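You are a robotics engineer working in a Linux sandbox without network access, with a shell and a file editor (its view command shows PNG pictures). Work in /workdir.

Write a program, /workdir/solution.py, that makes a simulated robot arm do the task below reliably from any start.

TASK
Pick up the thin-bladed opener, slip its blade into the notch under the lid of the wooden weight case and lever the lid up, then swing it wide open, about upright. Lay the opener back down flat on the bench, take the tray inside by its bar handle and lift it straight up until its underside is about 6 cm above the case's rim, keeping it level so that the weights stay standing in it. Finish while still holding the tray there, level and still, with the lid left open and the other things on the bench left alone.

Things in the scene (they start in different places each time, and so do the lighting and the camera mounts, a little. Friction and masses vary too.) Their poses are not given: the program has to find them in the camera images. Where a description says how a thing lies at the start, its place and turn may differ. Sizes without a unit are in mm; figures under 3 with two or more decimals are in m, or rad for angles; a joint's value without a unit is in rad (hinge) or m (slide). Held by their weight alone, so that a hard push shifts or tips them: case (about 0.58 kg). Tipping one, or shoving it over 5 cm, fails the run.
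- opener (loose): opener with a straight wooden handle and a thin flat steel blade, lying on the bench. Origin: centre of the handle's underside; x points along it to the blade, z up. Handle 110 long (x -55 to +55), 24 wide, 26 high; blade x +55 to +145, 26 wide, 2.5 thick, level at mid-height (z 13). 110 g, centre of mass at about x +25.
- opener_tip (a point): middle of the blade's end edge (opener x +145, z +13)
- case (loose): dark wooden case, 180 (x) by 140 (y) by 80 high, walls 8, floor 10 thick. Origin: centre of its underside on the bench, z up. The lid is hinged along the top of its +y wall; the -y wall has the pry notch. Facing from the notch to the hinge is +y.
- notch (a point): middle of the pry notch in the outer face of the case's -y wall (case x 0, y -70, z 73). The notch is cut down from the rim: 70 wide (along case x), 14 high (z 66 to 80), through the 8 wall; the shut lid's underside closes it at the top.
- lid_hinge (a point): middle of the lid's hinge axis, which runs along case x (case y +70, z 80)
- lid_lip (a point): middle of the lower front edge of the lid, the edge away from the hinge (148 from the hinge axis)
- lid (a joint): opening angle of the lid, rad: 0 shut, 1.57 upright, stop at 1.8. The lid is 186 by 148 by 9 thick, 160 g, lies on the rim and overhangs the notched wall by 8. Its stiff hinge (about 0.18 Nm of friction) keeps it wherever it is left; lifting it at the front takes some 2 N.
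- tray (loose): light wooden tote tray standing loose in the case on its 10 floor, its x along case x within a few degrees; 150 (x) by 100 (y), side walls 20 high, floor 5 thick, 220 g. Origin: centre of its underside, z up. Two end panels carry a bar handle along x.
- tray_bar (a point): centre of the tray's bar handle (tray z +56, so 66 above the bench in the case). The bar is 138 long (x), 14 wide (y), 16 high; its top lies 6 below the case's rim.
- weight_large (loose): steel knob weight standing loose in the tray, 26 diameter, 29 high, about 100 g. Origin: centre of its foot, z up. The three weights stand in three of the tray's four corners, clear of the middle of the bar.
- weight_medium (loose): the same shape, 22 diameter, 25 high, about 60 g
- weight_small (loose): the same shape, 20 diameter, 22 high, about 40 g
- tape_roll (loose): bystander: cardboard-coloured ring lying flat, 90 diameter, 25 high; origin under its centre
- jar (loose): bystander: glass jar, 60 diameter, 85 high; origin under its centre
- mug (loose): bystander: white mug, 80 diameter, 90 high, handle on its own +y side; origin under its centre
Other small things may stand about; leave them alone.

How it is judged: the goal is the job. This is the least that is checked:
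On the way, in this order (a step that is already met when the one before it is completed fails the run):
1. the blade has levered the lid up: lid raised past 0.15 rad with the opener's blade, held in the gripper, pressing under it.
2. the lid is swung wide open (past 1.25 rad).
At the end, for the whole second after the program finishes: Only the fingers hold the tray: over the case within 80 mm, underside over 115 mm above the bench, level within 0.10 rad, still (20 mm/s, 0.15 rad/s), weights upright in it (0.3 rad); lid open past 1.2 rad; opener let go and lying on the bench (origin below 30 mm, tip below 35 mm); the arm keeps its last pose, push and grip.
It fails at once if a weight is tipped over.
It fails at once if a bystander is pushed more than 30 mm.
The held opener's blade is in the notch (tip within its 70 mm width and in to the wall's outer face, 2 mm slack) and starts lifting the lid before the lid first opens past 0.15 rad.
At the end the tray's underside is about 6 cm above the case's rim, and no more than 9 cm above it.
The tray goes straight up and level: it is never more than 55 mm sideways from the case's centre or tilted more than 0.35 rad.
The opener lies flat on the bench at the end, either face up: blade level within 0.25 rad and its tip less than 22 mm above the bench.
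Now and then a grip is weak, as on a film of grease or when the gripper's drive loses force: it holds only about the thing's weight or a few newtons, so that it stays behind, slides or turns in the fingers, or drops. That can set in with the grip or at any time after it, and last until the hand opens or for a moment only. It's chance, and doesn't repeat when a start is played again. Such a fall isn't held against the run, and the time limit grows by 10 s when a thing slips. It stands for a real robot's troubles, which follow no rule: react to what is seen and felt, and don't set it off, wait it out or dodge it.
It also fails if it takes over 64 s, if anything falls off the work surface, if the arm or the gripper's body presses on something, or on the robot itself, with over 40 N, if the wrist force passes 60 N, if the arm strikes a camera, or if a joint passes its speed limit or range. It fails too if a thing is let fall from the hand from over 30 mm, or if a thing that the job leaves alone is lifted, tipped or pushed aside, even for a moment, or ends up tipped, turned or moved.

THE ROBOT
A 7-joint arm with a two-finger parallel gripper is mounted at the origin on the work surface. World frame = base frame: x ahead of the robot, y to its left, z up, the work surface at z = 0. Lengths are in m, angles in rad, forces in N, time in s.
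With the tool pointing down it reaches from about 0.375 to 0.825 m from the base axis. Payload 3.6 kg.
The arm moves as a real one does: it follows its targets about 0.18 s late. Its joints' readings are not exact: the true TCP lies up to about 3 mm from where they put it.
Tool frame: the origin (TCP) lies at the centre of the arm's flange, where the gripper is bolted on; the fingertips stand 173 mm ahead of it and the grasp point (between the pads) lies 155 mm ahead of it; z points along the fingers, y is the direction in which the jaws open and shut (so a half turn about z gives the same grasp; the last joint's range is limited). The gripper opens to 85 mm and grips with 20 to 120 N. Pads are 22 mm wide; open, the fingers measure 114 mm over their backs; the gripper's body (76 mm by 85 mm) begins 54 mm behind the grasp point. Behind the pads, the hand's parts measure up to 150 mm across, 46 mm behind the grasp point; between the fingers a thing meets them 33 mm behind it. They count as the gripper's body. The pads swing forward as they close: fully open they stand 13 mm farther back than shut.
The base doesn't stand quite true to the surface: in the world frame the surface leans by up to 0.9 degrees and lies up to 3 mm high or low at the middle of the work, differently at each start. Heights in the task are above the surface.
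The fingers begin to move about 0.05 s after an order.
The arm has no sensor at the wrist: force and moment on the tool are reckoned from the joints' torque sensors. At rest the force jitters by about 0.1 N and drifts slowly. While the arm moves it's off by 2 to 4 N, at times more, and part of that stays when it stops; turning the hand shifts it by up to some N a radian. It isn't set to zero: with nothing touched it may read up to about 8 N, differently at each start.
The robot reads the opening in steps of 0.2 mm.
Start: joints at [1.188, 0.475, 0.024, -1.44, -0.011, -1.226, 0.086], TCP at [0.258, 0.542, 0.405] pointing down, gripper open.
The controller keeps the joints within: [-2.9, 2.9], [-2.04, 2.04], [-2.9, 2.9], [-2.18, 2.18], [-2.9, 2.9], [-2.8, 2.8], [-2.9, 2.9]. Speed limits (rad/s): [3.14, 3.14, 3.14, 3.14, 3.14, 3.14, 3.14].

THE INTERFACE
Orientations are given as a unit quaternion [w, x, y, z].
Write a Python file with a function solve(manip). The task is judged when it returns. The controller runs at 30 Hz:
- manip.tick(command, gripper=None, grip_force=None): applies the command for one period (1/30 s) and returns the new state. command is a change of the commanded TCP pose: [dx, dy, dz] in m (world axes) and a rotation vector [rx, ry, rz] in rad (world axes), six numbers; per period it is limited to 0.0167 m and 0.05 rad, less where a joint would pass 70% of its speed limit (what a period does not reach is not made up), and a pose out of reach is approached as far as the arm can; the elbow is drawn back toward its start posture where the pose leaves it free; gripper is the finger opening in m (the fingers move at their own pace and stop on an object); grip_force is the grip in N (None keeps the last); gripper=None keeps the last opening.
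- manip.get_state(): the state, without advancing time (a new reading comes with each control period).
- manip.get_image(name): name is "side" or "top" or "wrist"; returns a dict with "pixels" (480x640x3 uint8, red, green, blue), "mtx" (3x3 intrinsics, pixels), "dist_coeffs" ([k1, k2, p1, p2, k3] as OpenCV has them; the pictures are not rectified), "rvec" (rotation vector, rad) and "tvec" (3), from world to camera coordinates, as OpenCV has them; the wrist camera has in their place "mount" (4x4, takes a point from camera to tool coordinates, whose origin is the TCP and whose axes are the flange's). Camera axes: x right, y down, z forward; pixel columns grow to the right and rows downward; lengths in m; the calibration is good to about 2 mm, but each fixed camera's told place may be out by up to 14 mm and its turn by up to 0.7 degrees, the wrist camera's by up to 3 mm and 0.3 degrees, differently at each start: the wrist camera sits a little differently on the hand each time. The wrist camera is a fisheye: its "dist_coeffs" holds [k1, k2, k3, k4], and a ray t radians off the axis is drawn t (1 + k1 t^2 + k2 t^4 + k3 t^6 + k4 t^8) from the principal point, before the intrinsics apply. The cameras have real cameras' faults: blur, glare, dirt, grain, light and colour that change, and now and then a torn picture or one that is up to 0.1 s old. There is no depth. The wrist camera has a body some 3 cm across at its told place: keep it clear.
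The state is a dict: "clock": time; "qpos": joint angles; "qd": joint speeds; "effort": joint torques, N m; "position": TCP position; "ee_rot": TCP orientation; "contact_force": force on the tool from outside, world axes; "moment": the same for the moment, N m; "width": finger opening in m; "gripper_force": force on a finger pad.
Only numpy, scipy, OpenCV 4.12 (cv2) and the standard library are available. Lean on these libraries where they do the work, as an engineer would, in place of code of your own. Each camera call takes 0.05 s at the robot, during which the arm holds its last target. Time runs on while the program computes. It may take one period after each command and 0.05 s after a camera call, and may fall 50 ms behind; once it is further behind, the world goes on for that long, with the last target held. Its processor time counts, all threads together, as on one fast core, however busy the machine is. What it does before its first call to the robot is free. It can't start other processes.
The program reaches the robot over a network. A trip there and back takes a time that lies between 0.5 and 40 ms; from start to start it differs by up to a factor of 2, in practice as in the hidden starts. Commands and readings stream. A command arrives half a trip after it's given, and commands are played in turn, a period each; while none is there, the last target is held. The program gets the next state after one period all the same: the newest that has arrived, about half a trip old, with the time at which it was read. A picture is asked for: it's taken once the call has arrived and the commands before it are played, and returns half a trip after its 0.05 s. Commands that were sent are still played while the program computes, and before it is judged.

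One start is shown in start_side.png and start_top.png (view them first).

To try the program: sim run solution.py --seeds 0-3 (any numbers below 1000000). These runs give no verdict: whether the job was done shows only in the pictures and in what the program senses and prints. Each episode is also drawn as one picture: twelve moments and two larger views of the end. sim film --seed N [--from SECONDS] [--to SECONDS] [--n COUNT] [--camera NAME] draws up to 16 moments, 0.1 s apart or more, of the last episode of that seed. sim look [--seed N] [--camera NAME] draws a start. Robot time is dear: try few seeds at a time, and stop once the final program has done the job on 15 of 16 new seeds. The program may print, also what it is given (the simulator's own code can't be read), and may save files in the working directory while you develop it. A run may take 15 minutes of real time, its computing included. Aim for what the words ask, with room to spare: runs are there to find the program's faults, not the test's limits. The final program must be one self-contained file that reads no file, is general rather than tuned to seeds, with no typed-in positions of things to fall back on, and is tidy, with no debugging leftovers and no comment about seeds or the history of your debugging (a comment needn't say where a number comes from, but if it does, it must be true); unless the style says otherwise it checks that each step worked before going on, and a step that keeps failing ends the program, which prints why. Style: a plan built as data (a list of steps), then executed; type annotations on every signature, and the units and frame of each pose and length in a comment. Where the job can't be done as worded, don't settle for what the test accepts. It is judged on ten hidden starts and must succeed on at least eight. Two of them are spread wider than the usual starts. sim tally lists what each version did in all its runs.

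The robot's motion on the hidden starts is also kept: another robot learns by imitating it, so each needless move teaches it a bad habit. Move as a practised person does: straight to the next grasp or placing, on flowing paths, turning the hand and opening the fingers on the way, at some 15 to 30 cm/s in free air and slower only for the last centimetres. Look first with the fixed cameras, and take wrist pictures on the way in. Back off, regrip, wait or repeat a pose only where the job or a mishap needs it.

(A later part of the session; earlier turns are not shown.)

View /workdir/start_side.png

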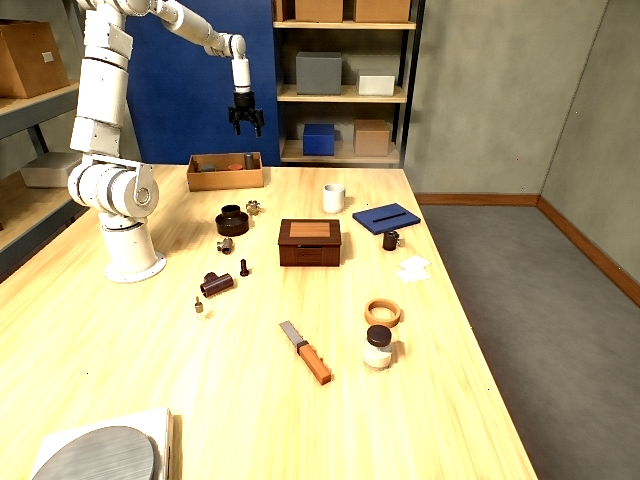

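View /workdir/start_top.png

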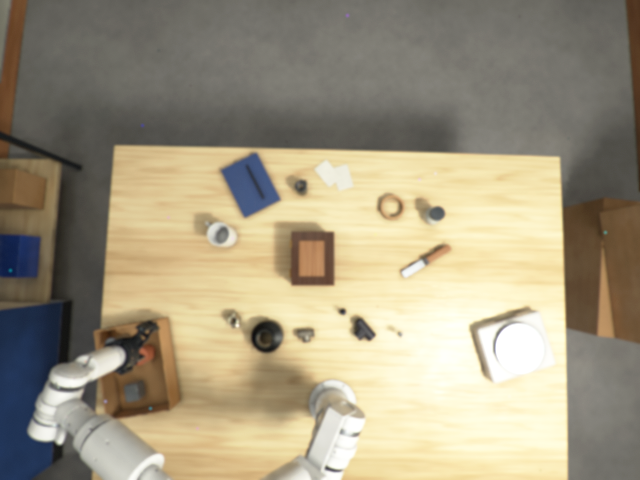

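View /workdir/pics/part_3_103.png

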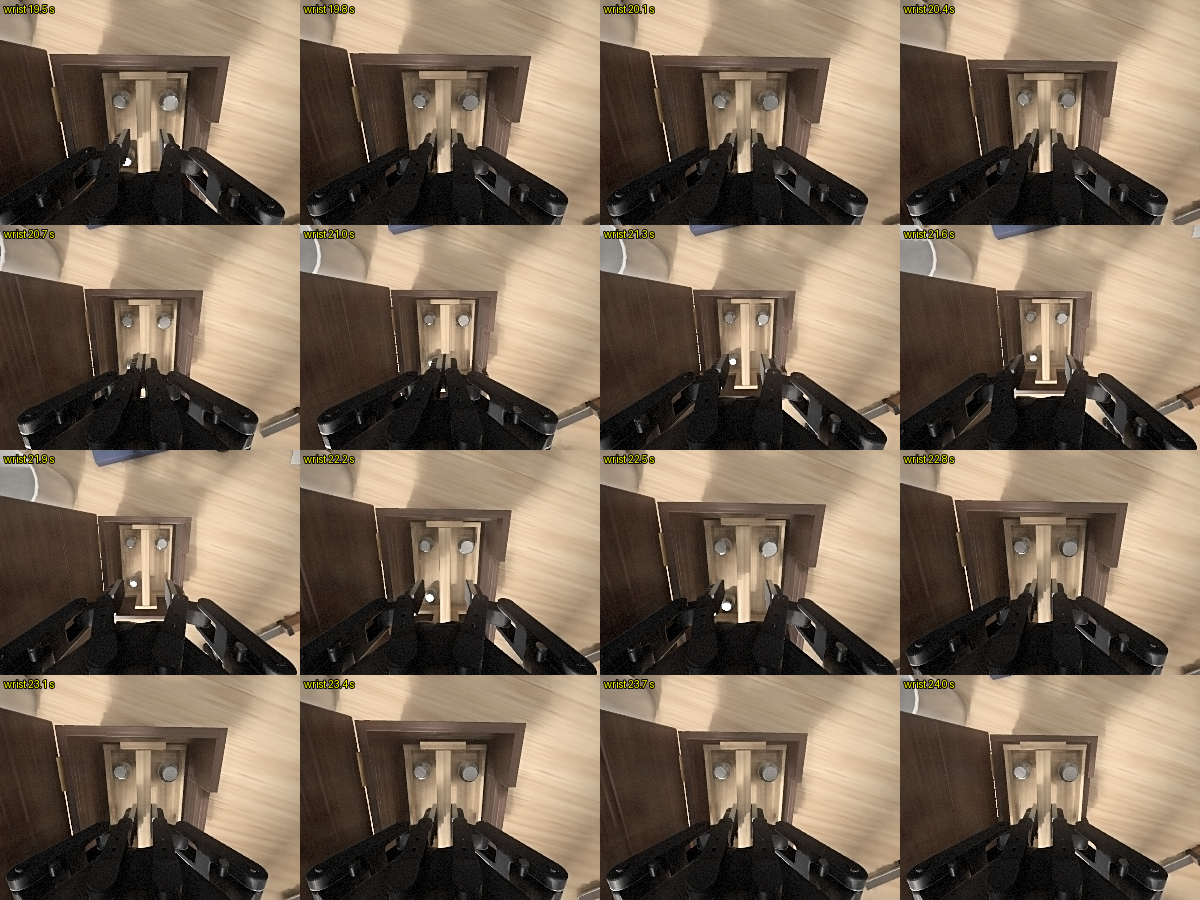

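```bash
cd /workdir && sim run solution.py --seeds 104-109; sim tally | tail -1
```

```text
seed 104: ran (25.18 s, 0.26 s of it while the program computed)
  peaks (forces smoothed over 0.04 s; joint_speed as a share of its limit): {'wrist_N': 16.72, 'joint_speed': 0.52}
  printed:
    Done: the lid is open, the opener laid down and the tray held above the case.
seed 105: ran (29.12 s, 0.32 s of it while the program computed)
  peaks (forces smoothed over 0.04 s; joint_speed as a share of its limit): {'wrist_N': 18.55, 'joint_speed': 0.35}
  printed:
    Trouble in 'lift the tray': the grip on the tray failed: 11 N at 14 mm.
    Done: the lid is open, the opener laid down and the tray held above the case.
seed 106: ran (21.96 s, 0.26 s of it while the program computed)
  peaks (forces smoothed over 0.04 s; joint_speed as a share of its limit): {'wrist_N': 20.0, 'joint_speed': 0.38}
  printed:
    Done: the lid is open, the opener laid down and the tray held above the case.
seed 107: ran (23.93 s, 0.43 s of it while the program computed)
  peaks (forces smoothed over 0.04 s; joint_speed as a share of its limit): {'wrist_N': 17.95, 'joint_speed': 0.43}
  printed:
    Done: the lid is open, the opener laid down and the tray held above the case.
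seed 108: ran (25.18 s, 0.28 s of it while the program computed)
  peaks (forces smoothed over 0.04 s; joint_speed as a share of its limit): {'wrist_N': 11.64, 'joint_speed': 0.45}
  printed:
    Done: the lid is open, the opener laid down and the tray held above the case.
seed 109: ran (27.35 s, 0.27 s of it while the program computed)
  peaks (forces smoothed over 0.04 s; joint_speed as a share of its limit): {'wrist_N': 12.05, 'joint_speed': 0.43}
  printed:
    Trouble in 'lift the tray': the grip on the tray failed: 0 N at 0 mm.
    Done: the lid is open, the opener laid down and the tray held above the case.
seed 104 drawn, picture: /workdir/pics/film_56_104.png
seed 105 drawn, picture: /workdir/pics/film_56_105.png
seed 106 drawn, picture: /workdir/pics/film_56_106.png
seed 107 drawn, picture: /workdir/pics/film_56_107.png
seed 108 drawn, picture: /workdir/pics/film_56_108.png
seed 109 drawn, picture: /workdir/pics/film_56_109.png
6 run
version 22, solution.py as it stands: 10 runs, on seeds 100-109; peak wrist force 22 N, highest fall 1 mm, largest shift of a thing to be left alone 0 mm
```

```bash
cd /workdir && cat > mont.py <<'E'
import sys,glob,cv2,numpy as np
rows=[]
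for s in sys.argv[1:]:
    im=cv2.imread(sorted(glob.glob('pics/film_*_%s.png'%s))[-1])
    t=lambda r,c: im[225*r:225*r+225,300*c:300*c+300]
    rows.append(np.hstack([np.vstack([t(0,0),t(1,0)]),np.vstack([t(1,1),t(2,3)]),im[675:1125]]))
cv2.imwrite('pics/m_%s.png'%sys.argv[1],np.vstack(rows))
E
python3 mont.py 104 105 106; python3 mont.py 107 108 109
```

View /workdir/pics/m_104.png

View /workdir/pics/m_107.png

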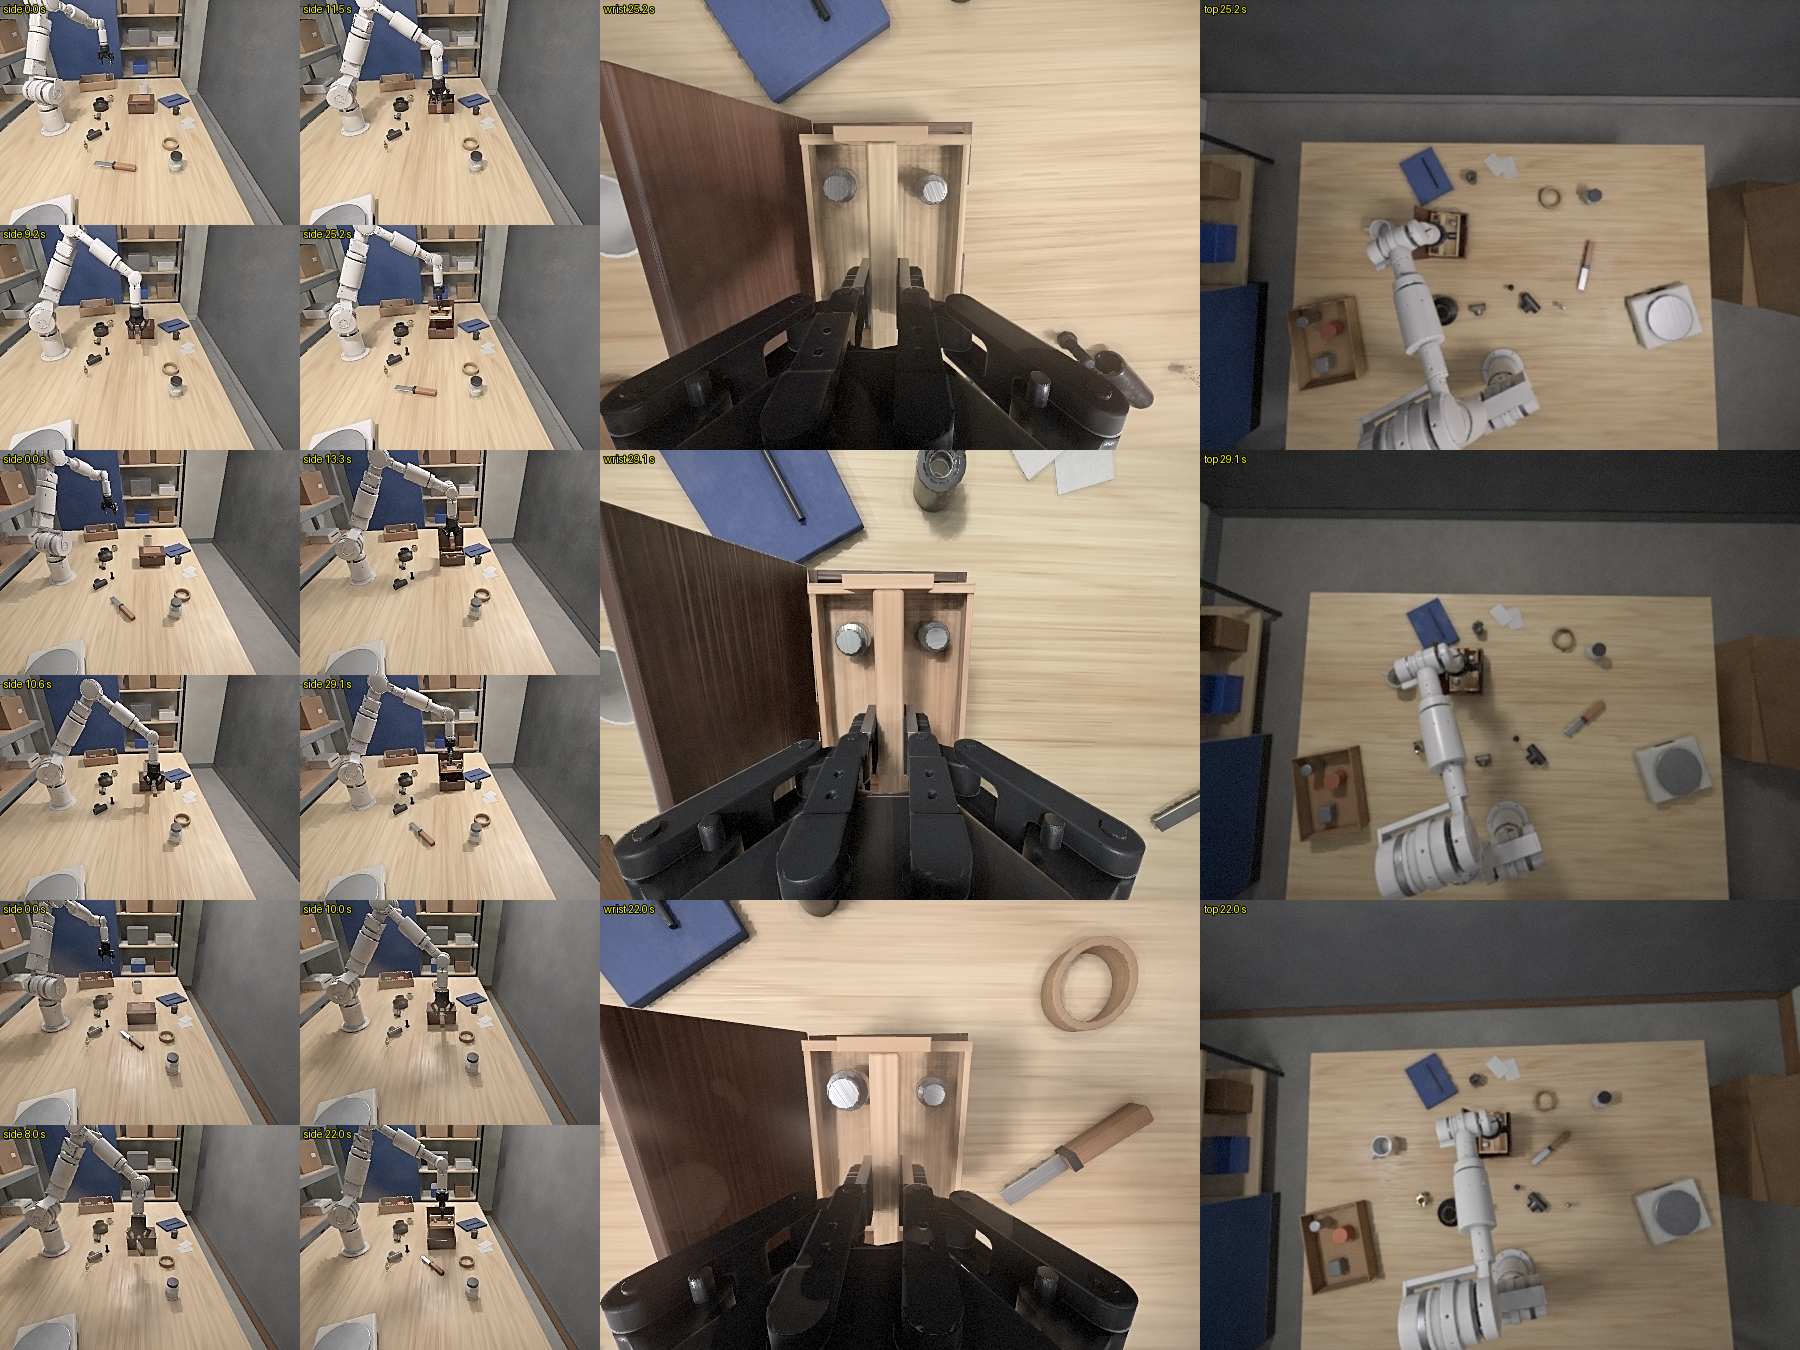

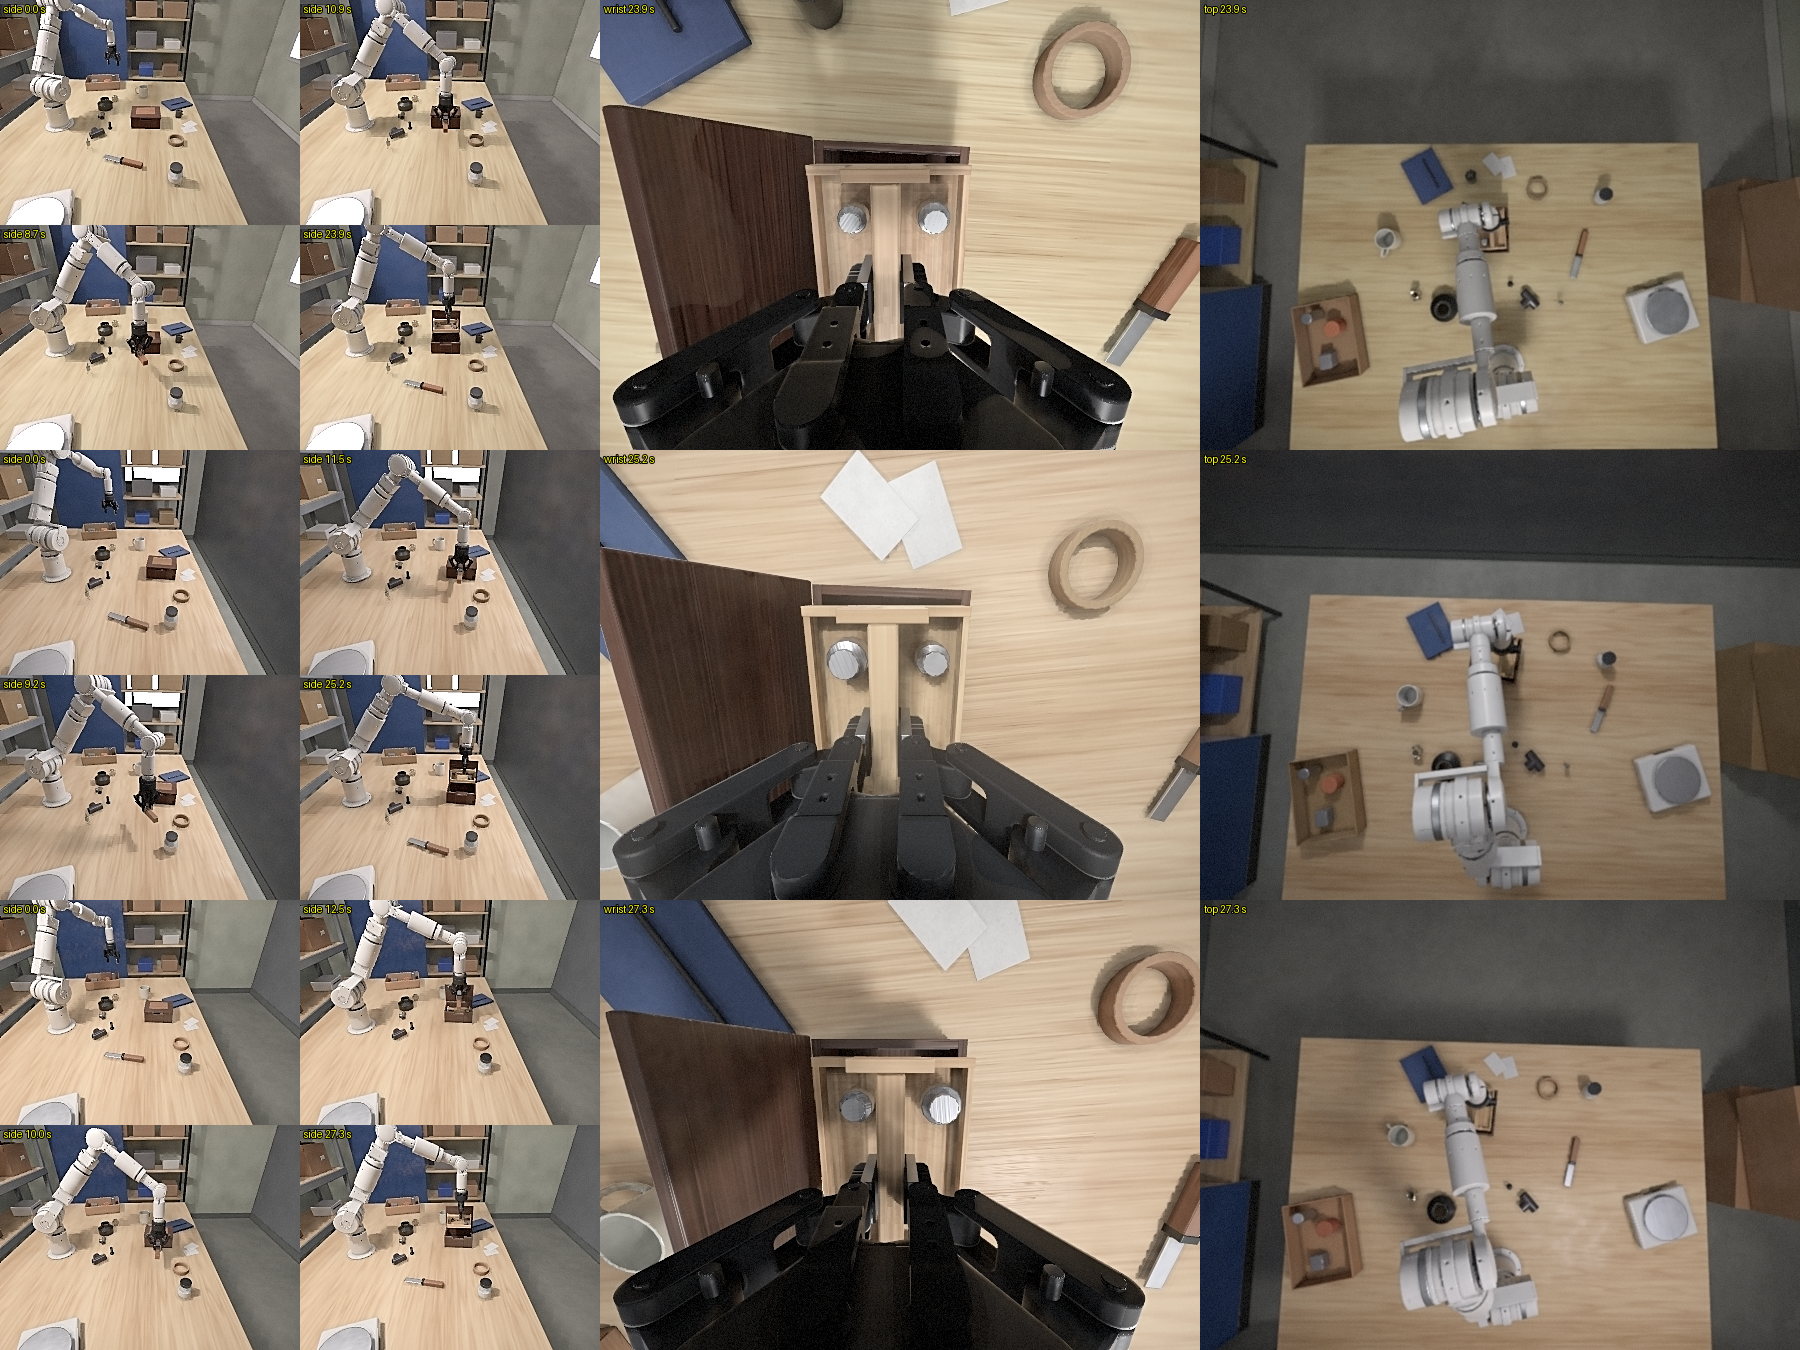

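```bash
cd /workdir && sim film --seed 107 --from 18.3 --to 23.9 --n 12 --camera wrist
```

```text
picture: /workdir/pics/part_4_107.png
```

View /workdir/pics/part_4_107.png

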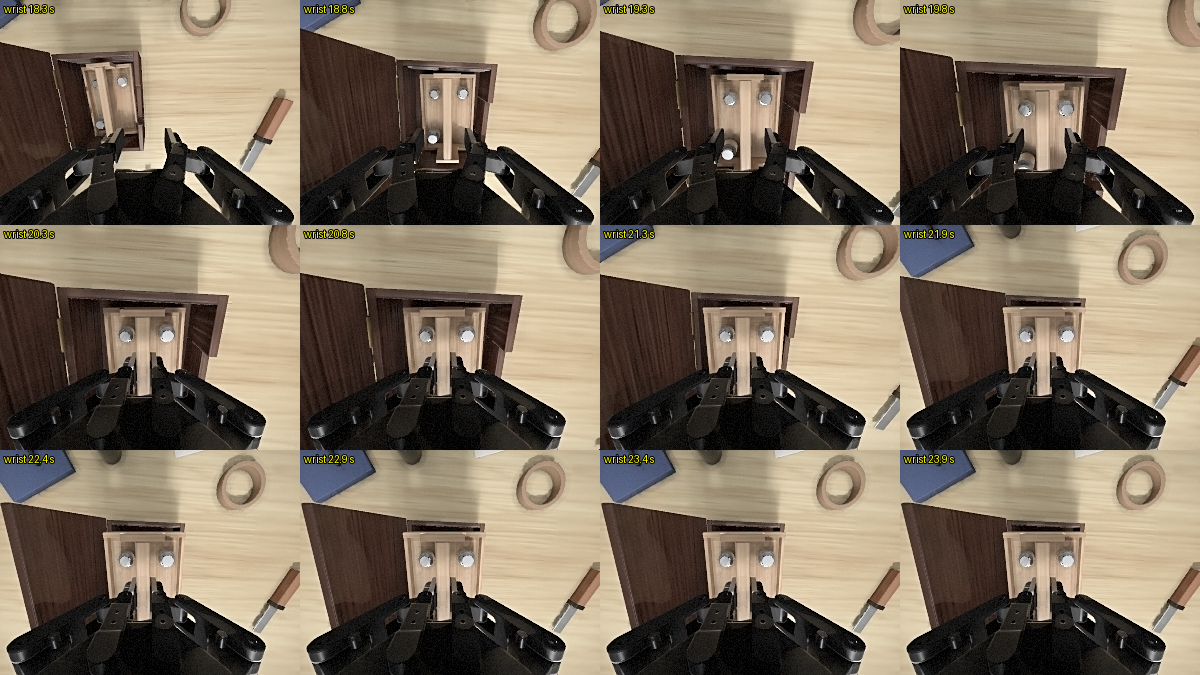

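```bash
cd /workdir && sim run solution.py --seeds 110-115; sim tally | tail -1; python3 mont.py 110 111 112; python3 mont.py 113 114 115
```

```text
seed 110: ran (25.66 s, 0.36 s of it while the program computed)
  peaks (forces smoothed over 0.04 s; joint_speed as a share of its limit): {'wrist_N': 12.78, 'joint_speed': 0.31}
  printed:
    Done: the lid is open, the opener laid down and the tray held above the case.
seed 111: ran (23.34 s, 0.38 s of it while the program computed)
  peaks (forces smoothed over 0.04 s; joint_speed as a share of its limit): {'wrist_N': 18.73, 'joint_speed': 0.46}
  printed:
    Done: the lid is open, the opener laid down and the tray held above the case.
seed 112: ran (23.42 s, 0.33 s of it while the program computed)
  peaks (forces smoothed over 0.04 s; joint_speed as a share of its limit): {'wrist_N': 15.18, 'joint_speed': 0.42}
  printed:
    Done: the lid is open, the opener laid down and the tray held above the case.
seed 113: ran (22.54 s, 0.57 s of it while the program computed)
  peaks (forces smoothed over 0.04 s; joint_speed as a share of its limit): {'wrist_N': 22.79, 'joint_speed': 0.39}
  printed:
    Done: the lid is open, the opener laid down and the tray held above the case.
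seed 114: ran (23.2 s, 0.24 s of it while the program computed)
  peaks (forces smoothed over 0.04 s; joint_speed as a share of its limit): {'wrist_N': 15.88, 'joint_speed': 0.44}
  printed:
    Done: the lid is open, the opener laid down and the tray held above the case.
seed 115: ran (23.92 s, 0.28 s of it while the program computed)
  peaks (forces smoothed over 0.04 s; joint_speed as a share of its limit): {'wrist_N': 21.3, 'joint_speed': 0.48}
  printed:
    Done: the lid is open, the opener laid down and the tray held above the case.
seed 110 drawn, picture: /workdir/pics/film_62_110.png
seed 111 drawn, picture: /workdir/pics/film_62_111.png
seed 112 drawn, picture: /workdir/pics/film_62_112.png
seed 113 drawn, picture: /workdir/pics/film_62_113.png
seed 114 drawn, picture: /workdir/pics/film_62_114.png
seed 115 drawn, picture: /workdir/pics/film_62_115.png
6 run
version 22, solution.py as it stands: 16 runs, on seeds 100-115; peak wrist force 23 N, highest fall 1 mm, largest shift of a thing to be left alone 0 mm
```

View /workdir/pics/m_110.png

View /workdir/pics/m_113.png

```bash
cd /workdir && md5sum solution.py; grep -n -i 'seed\|debug\|pickle\|open(\|print(' solution.py; wc -l solution.py; sim tally
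```

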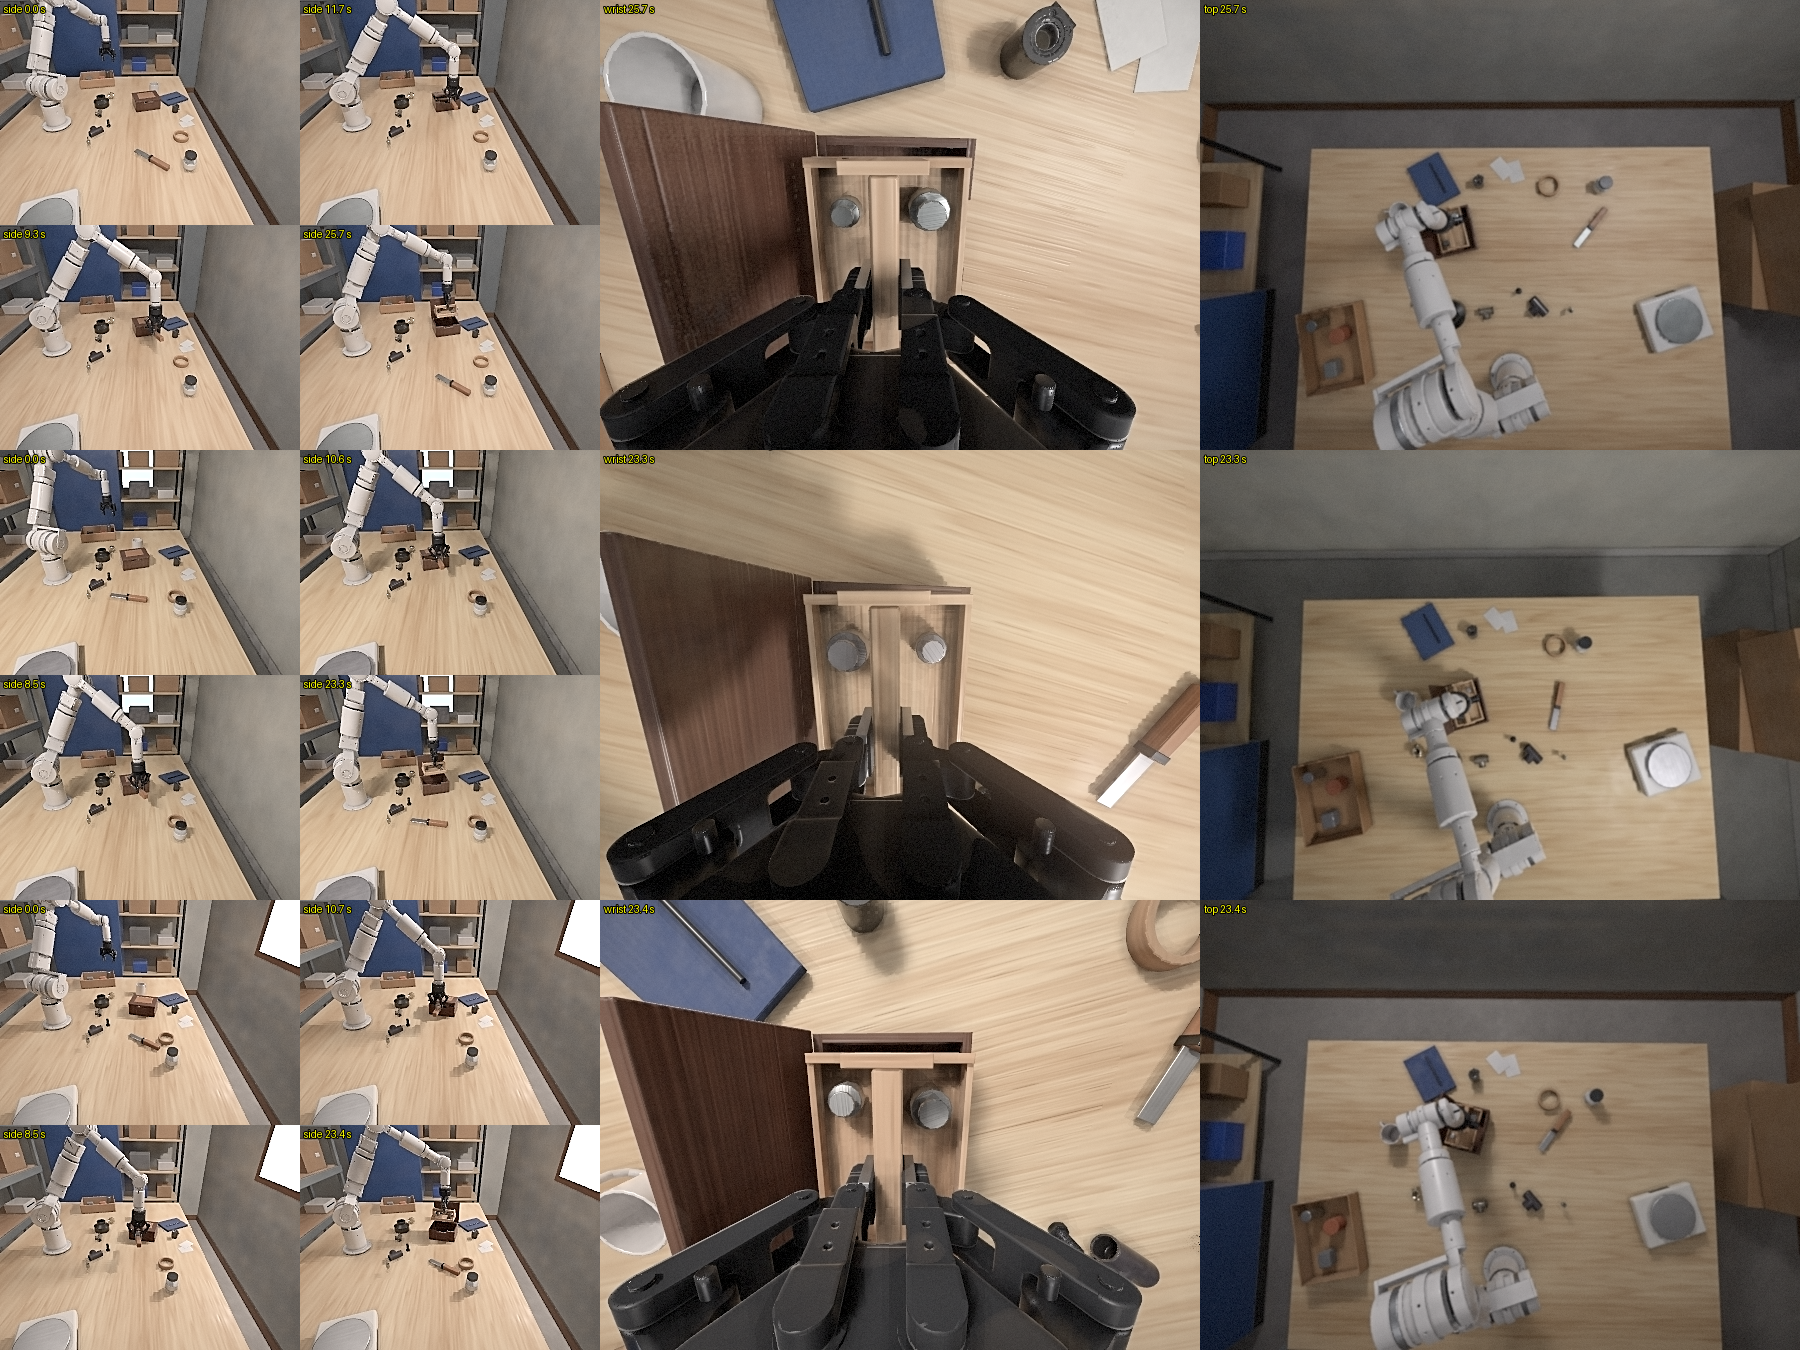

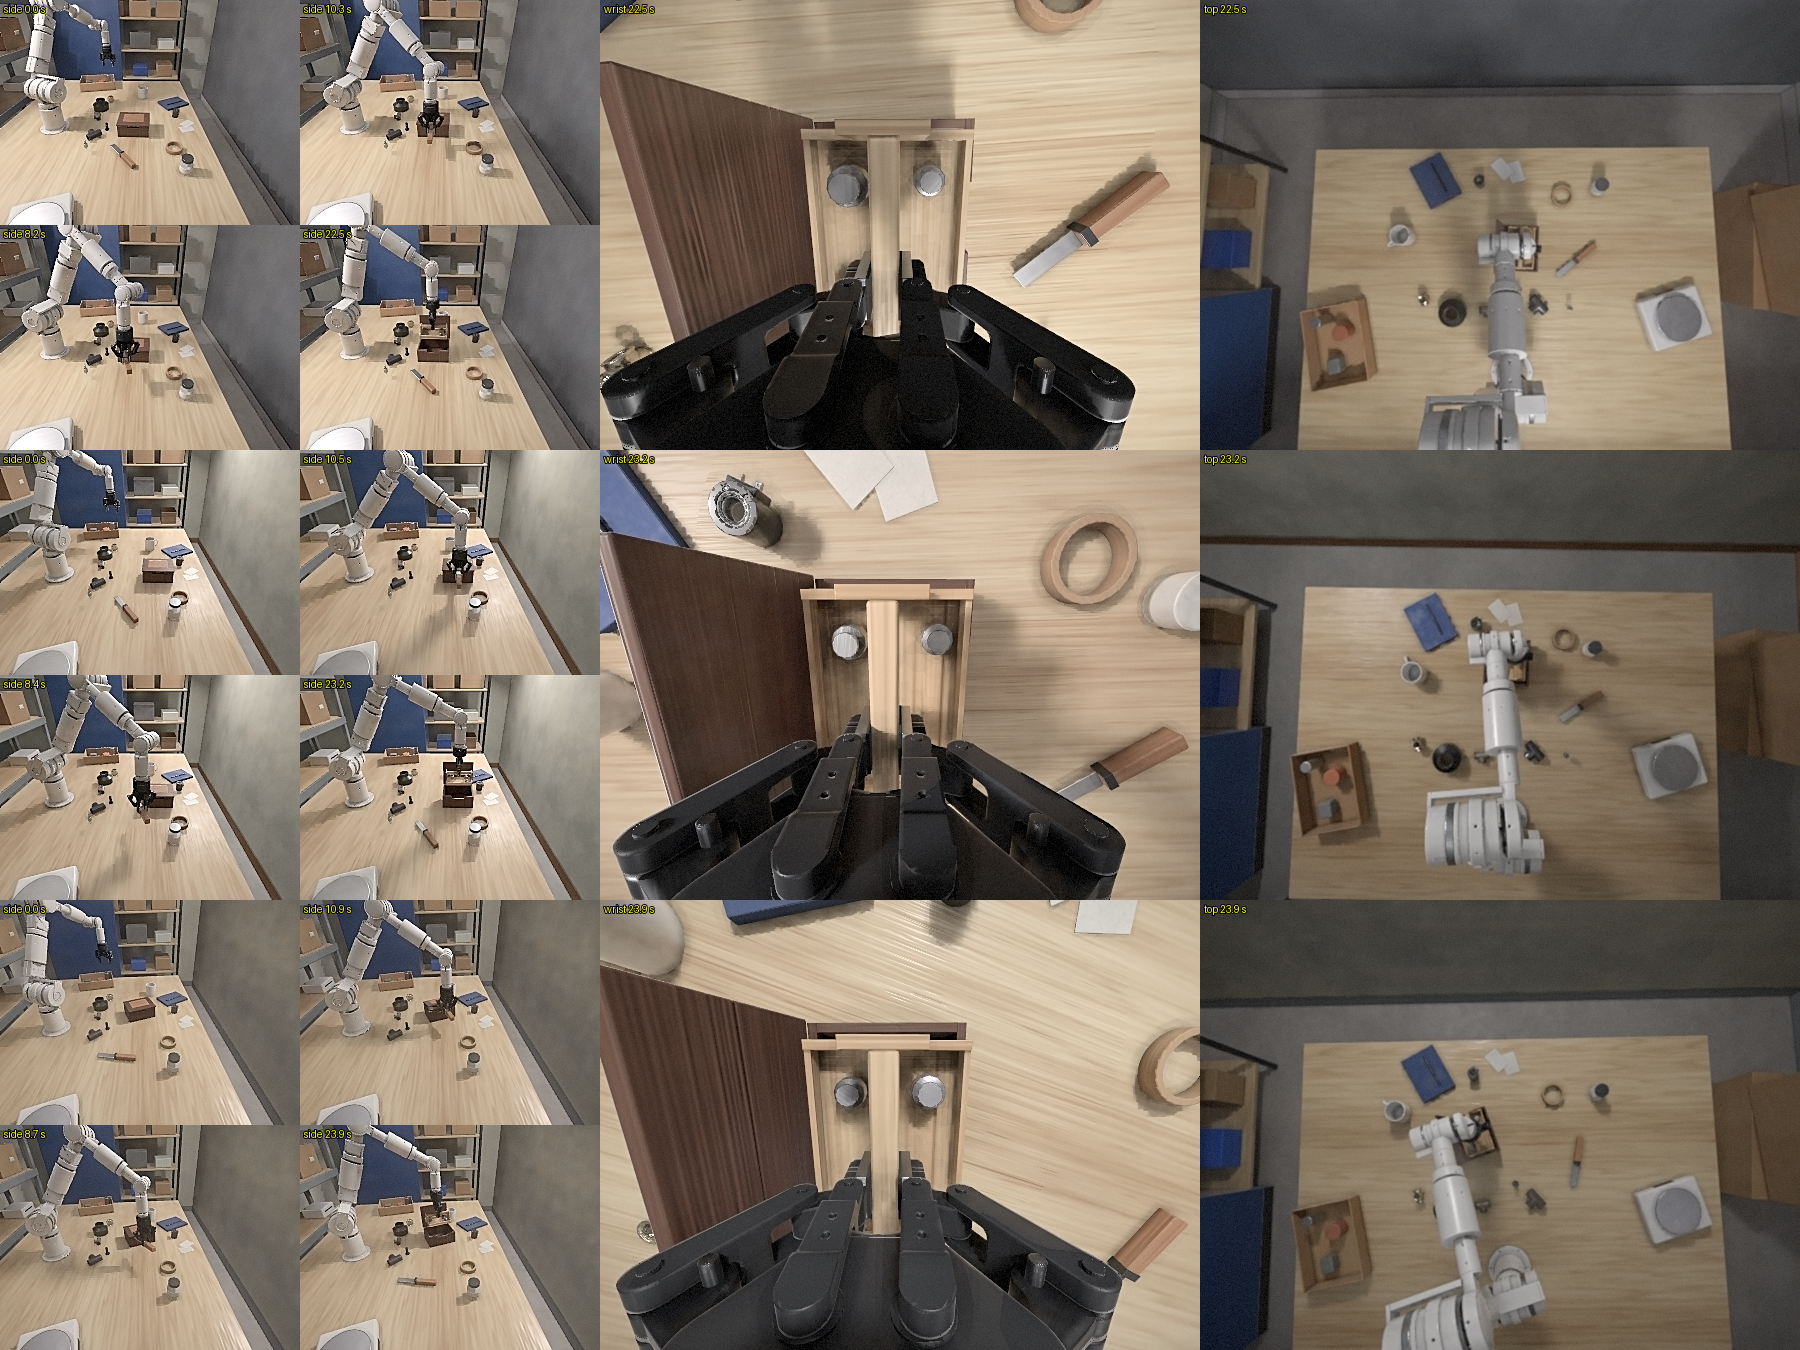

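```text
d8d8ab0581a2f85aeeebbffda5a1fe4d  solution.py
758:    def lid_open(self) -> bool:
1202:            print("Done: the lid is open, the opener laid down and the tray held above the case.")
1212:                print(f"Giving up: could not {step.name}: {mishap}.")
1214:            print(f"Trouble in '{step.name}': {mishap}.")
1214 solution.py
versions 1-10: 30 runs
version 11, devf.py: 1 runs, on seeds 0; peak wrist force 14 N, highest fall 6 mm, largest shift of a thing to be left alone 0 mm
version 12, dev.py: 6 runs, on seeds 4-9; peak wrist force 21 N, highest fall 7 mm, largest shift of a thing to be left alone 0 mm
version 13, devf.py: 1 runs, on seeds 2; peak wrist force 15 N, highest fall 93 mm, largest shift of a thing to be left alone 0 mm
version 14, devf.py: 1 runs, on seeds 3; peak wrist force 20 N, highest fall 79 mm, largest shift of a thing to be left alone 0 mm
version 15, devf.py: 1 runs, on seeds 10; peak wrist force 22 N, highest fall 61 mm, largest shift of a thing to be left alone 0 mm
version 16, devf.py: 1 runs, on seeds 2; peak wrist force 16 N, highest fall 20 mm, largest shift of a thing to be left alone 0 mm
version 17, devf.py: 1 runs, on seeds 3; peak wrist force 11 N, highest fall 0 mm, largest shift of a thing to be left alone 0 mm
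version 18, devf.py: 1 runs, on seeds 10; peak wrist force 21 N, highest fall 70 mm, largest shift of a thing to be left alone 0 mm
version 19, devf.py: 1 runs, on seeds 3; peak wrist force 14 N, highest fall 0 mm, largest shift of a thing to be left alone 0 mm
version 20, devf.py: 1 runs, on seeds 11; peak wrist force 14 N, highest fall 1 mm, largest shift of a thing to be left alone 0 mm
version 21, devf.py: 1 runs, on seeds 12; peak wrist force 16 N, highest fall 0 mm, largest shift of a thing to be left alone 0 mm
version 22, solution.py as it stands: 16 runs, on seeds 100-115; peak wrist force 23 N, highest fall 1 mm, largest shift of a thing to be left alone 0 mm
```

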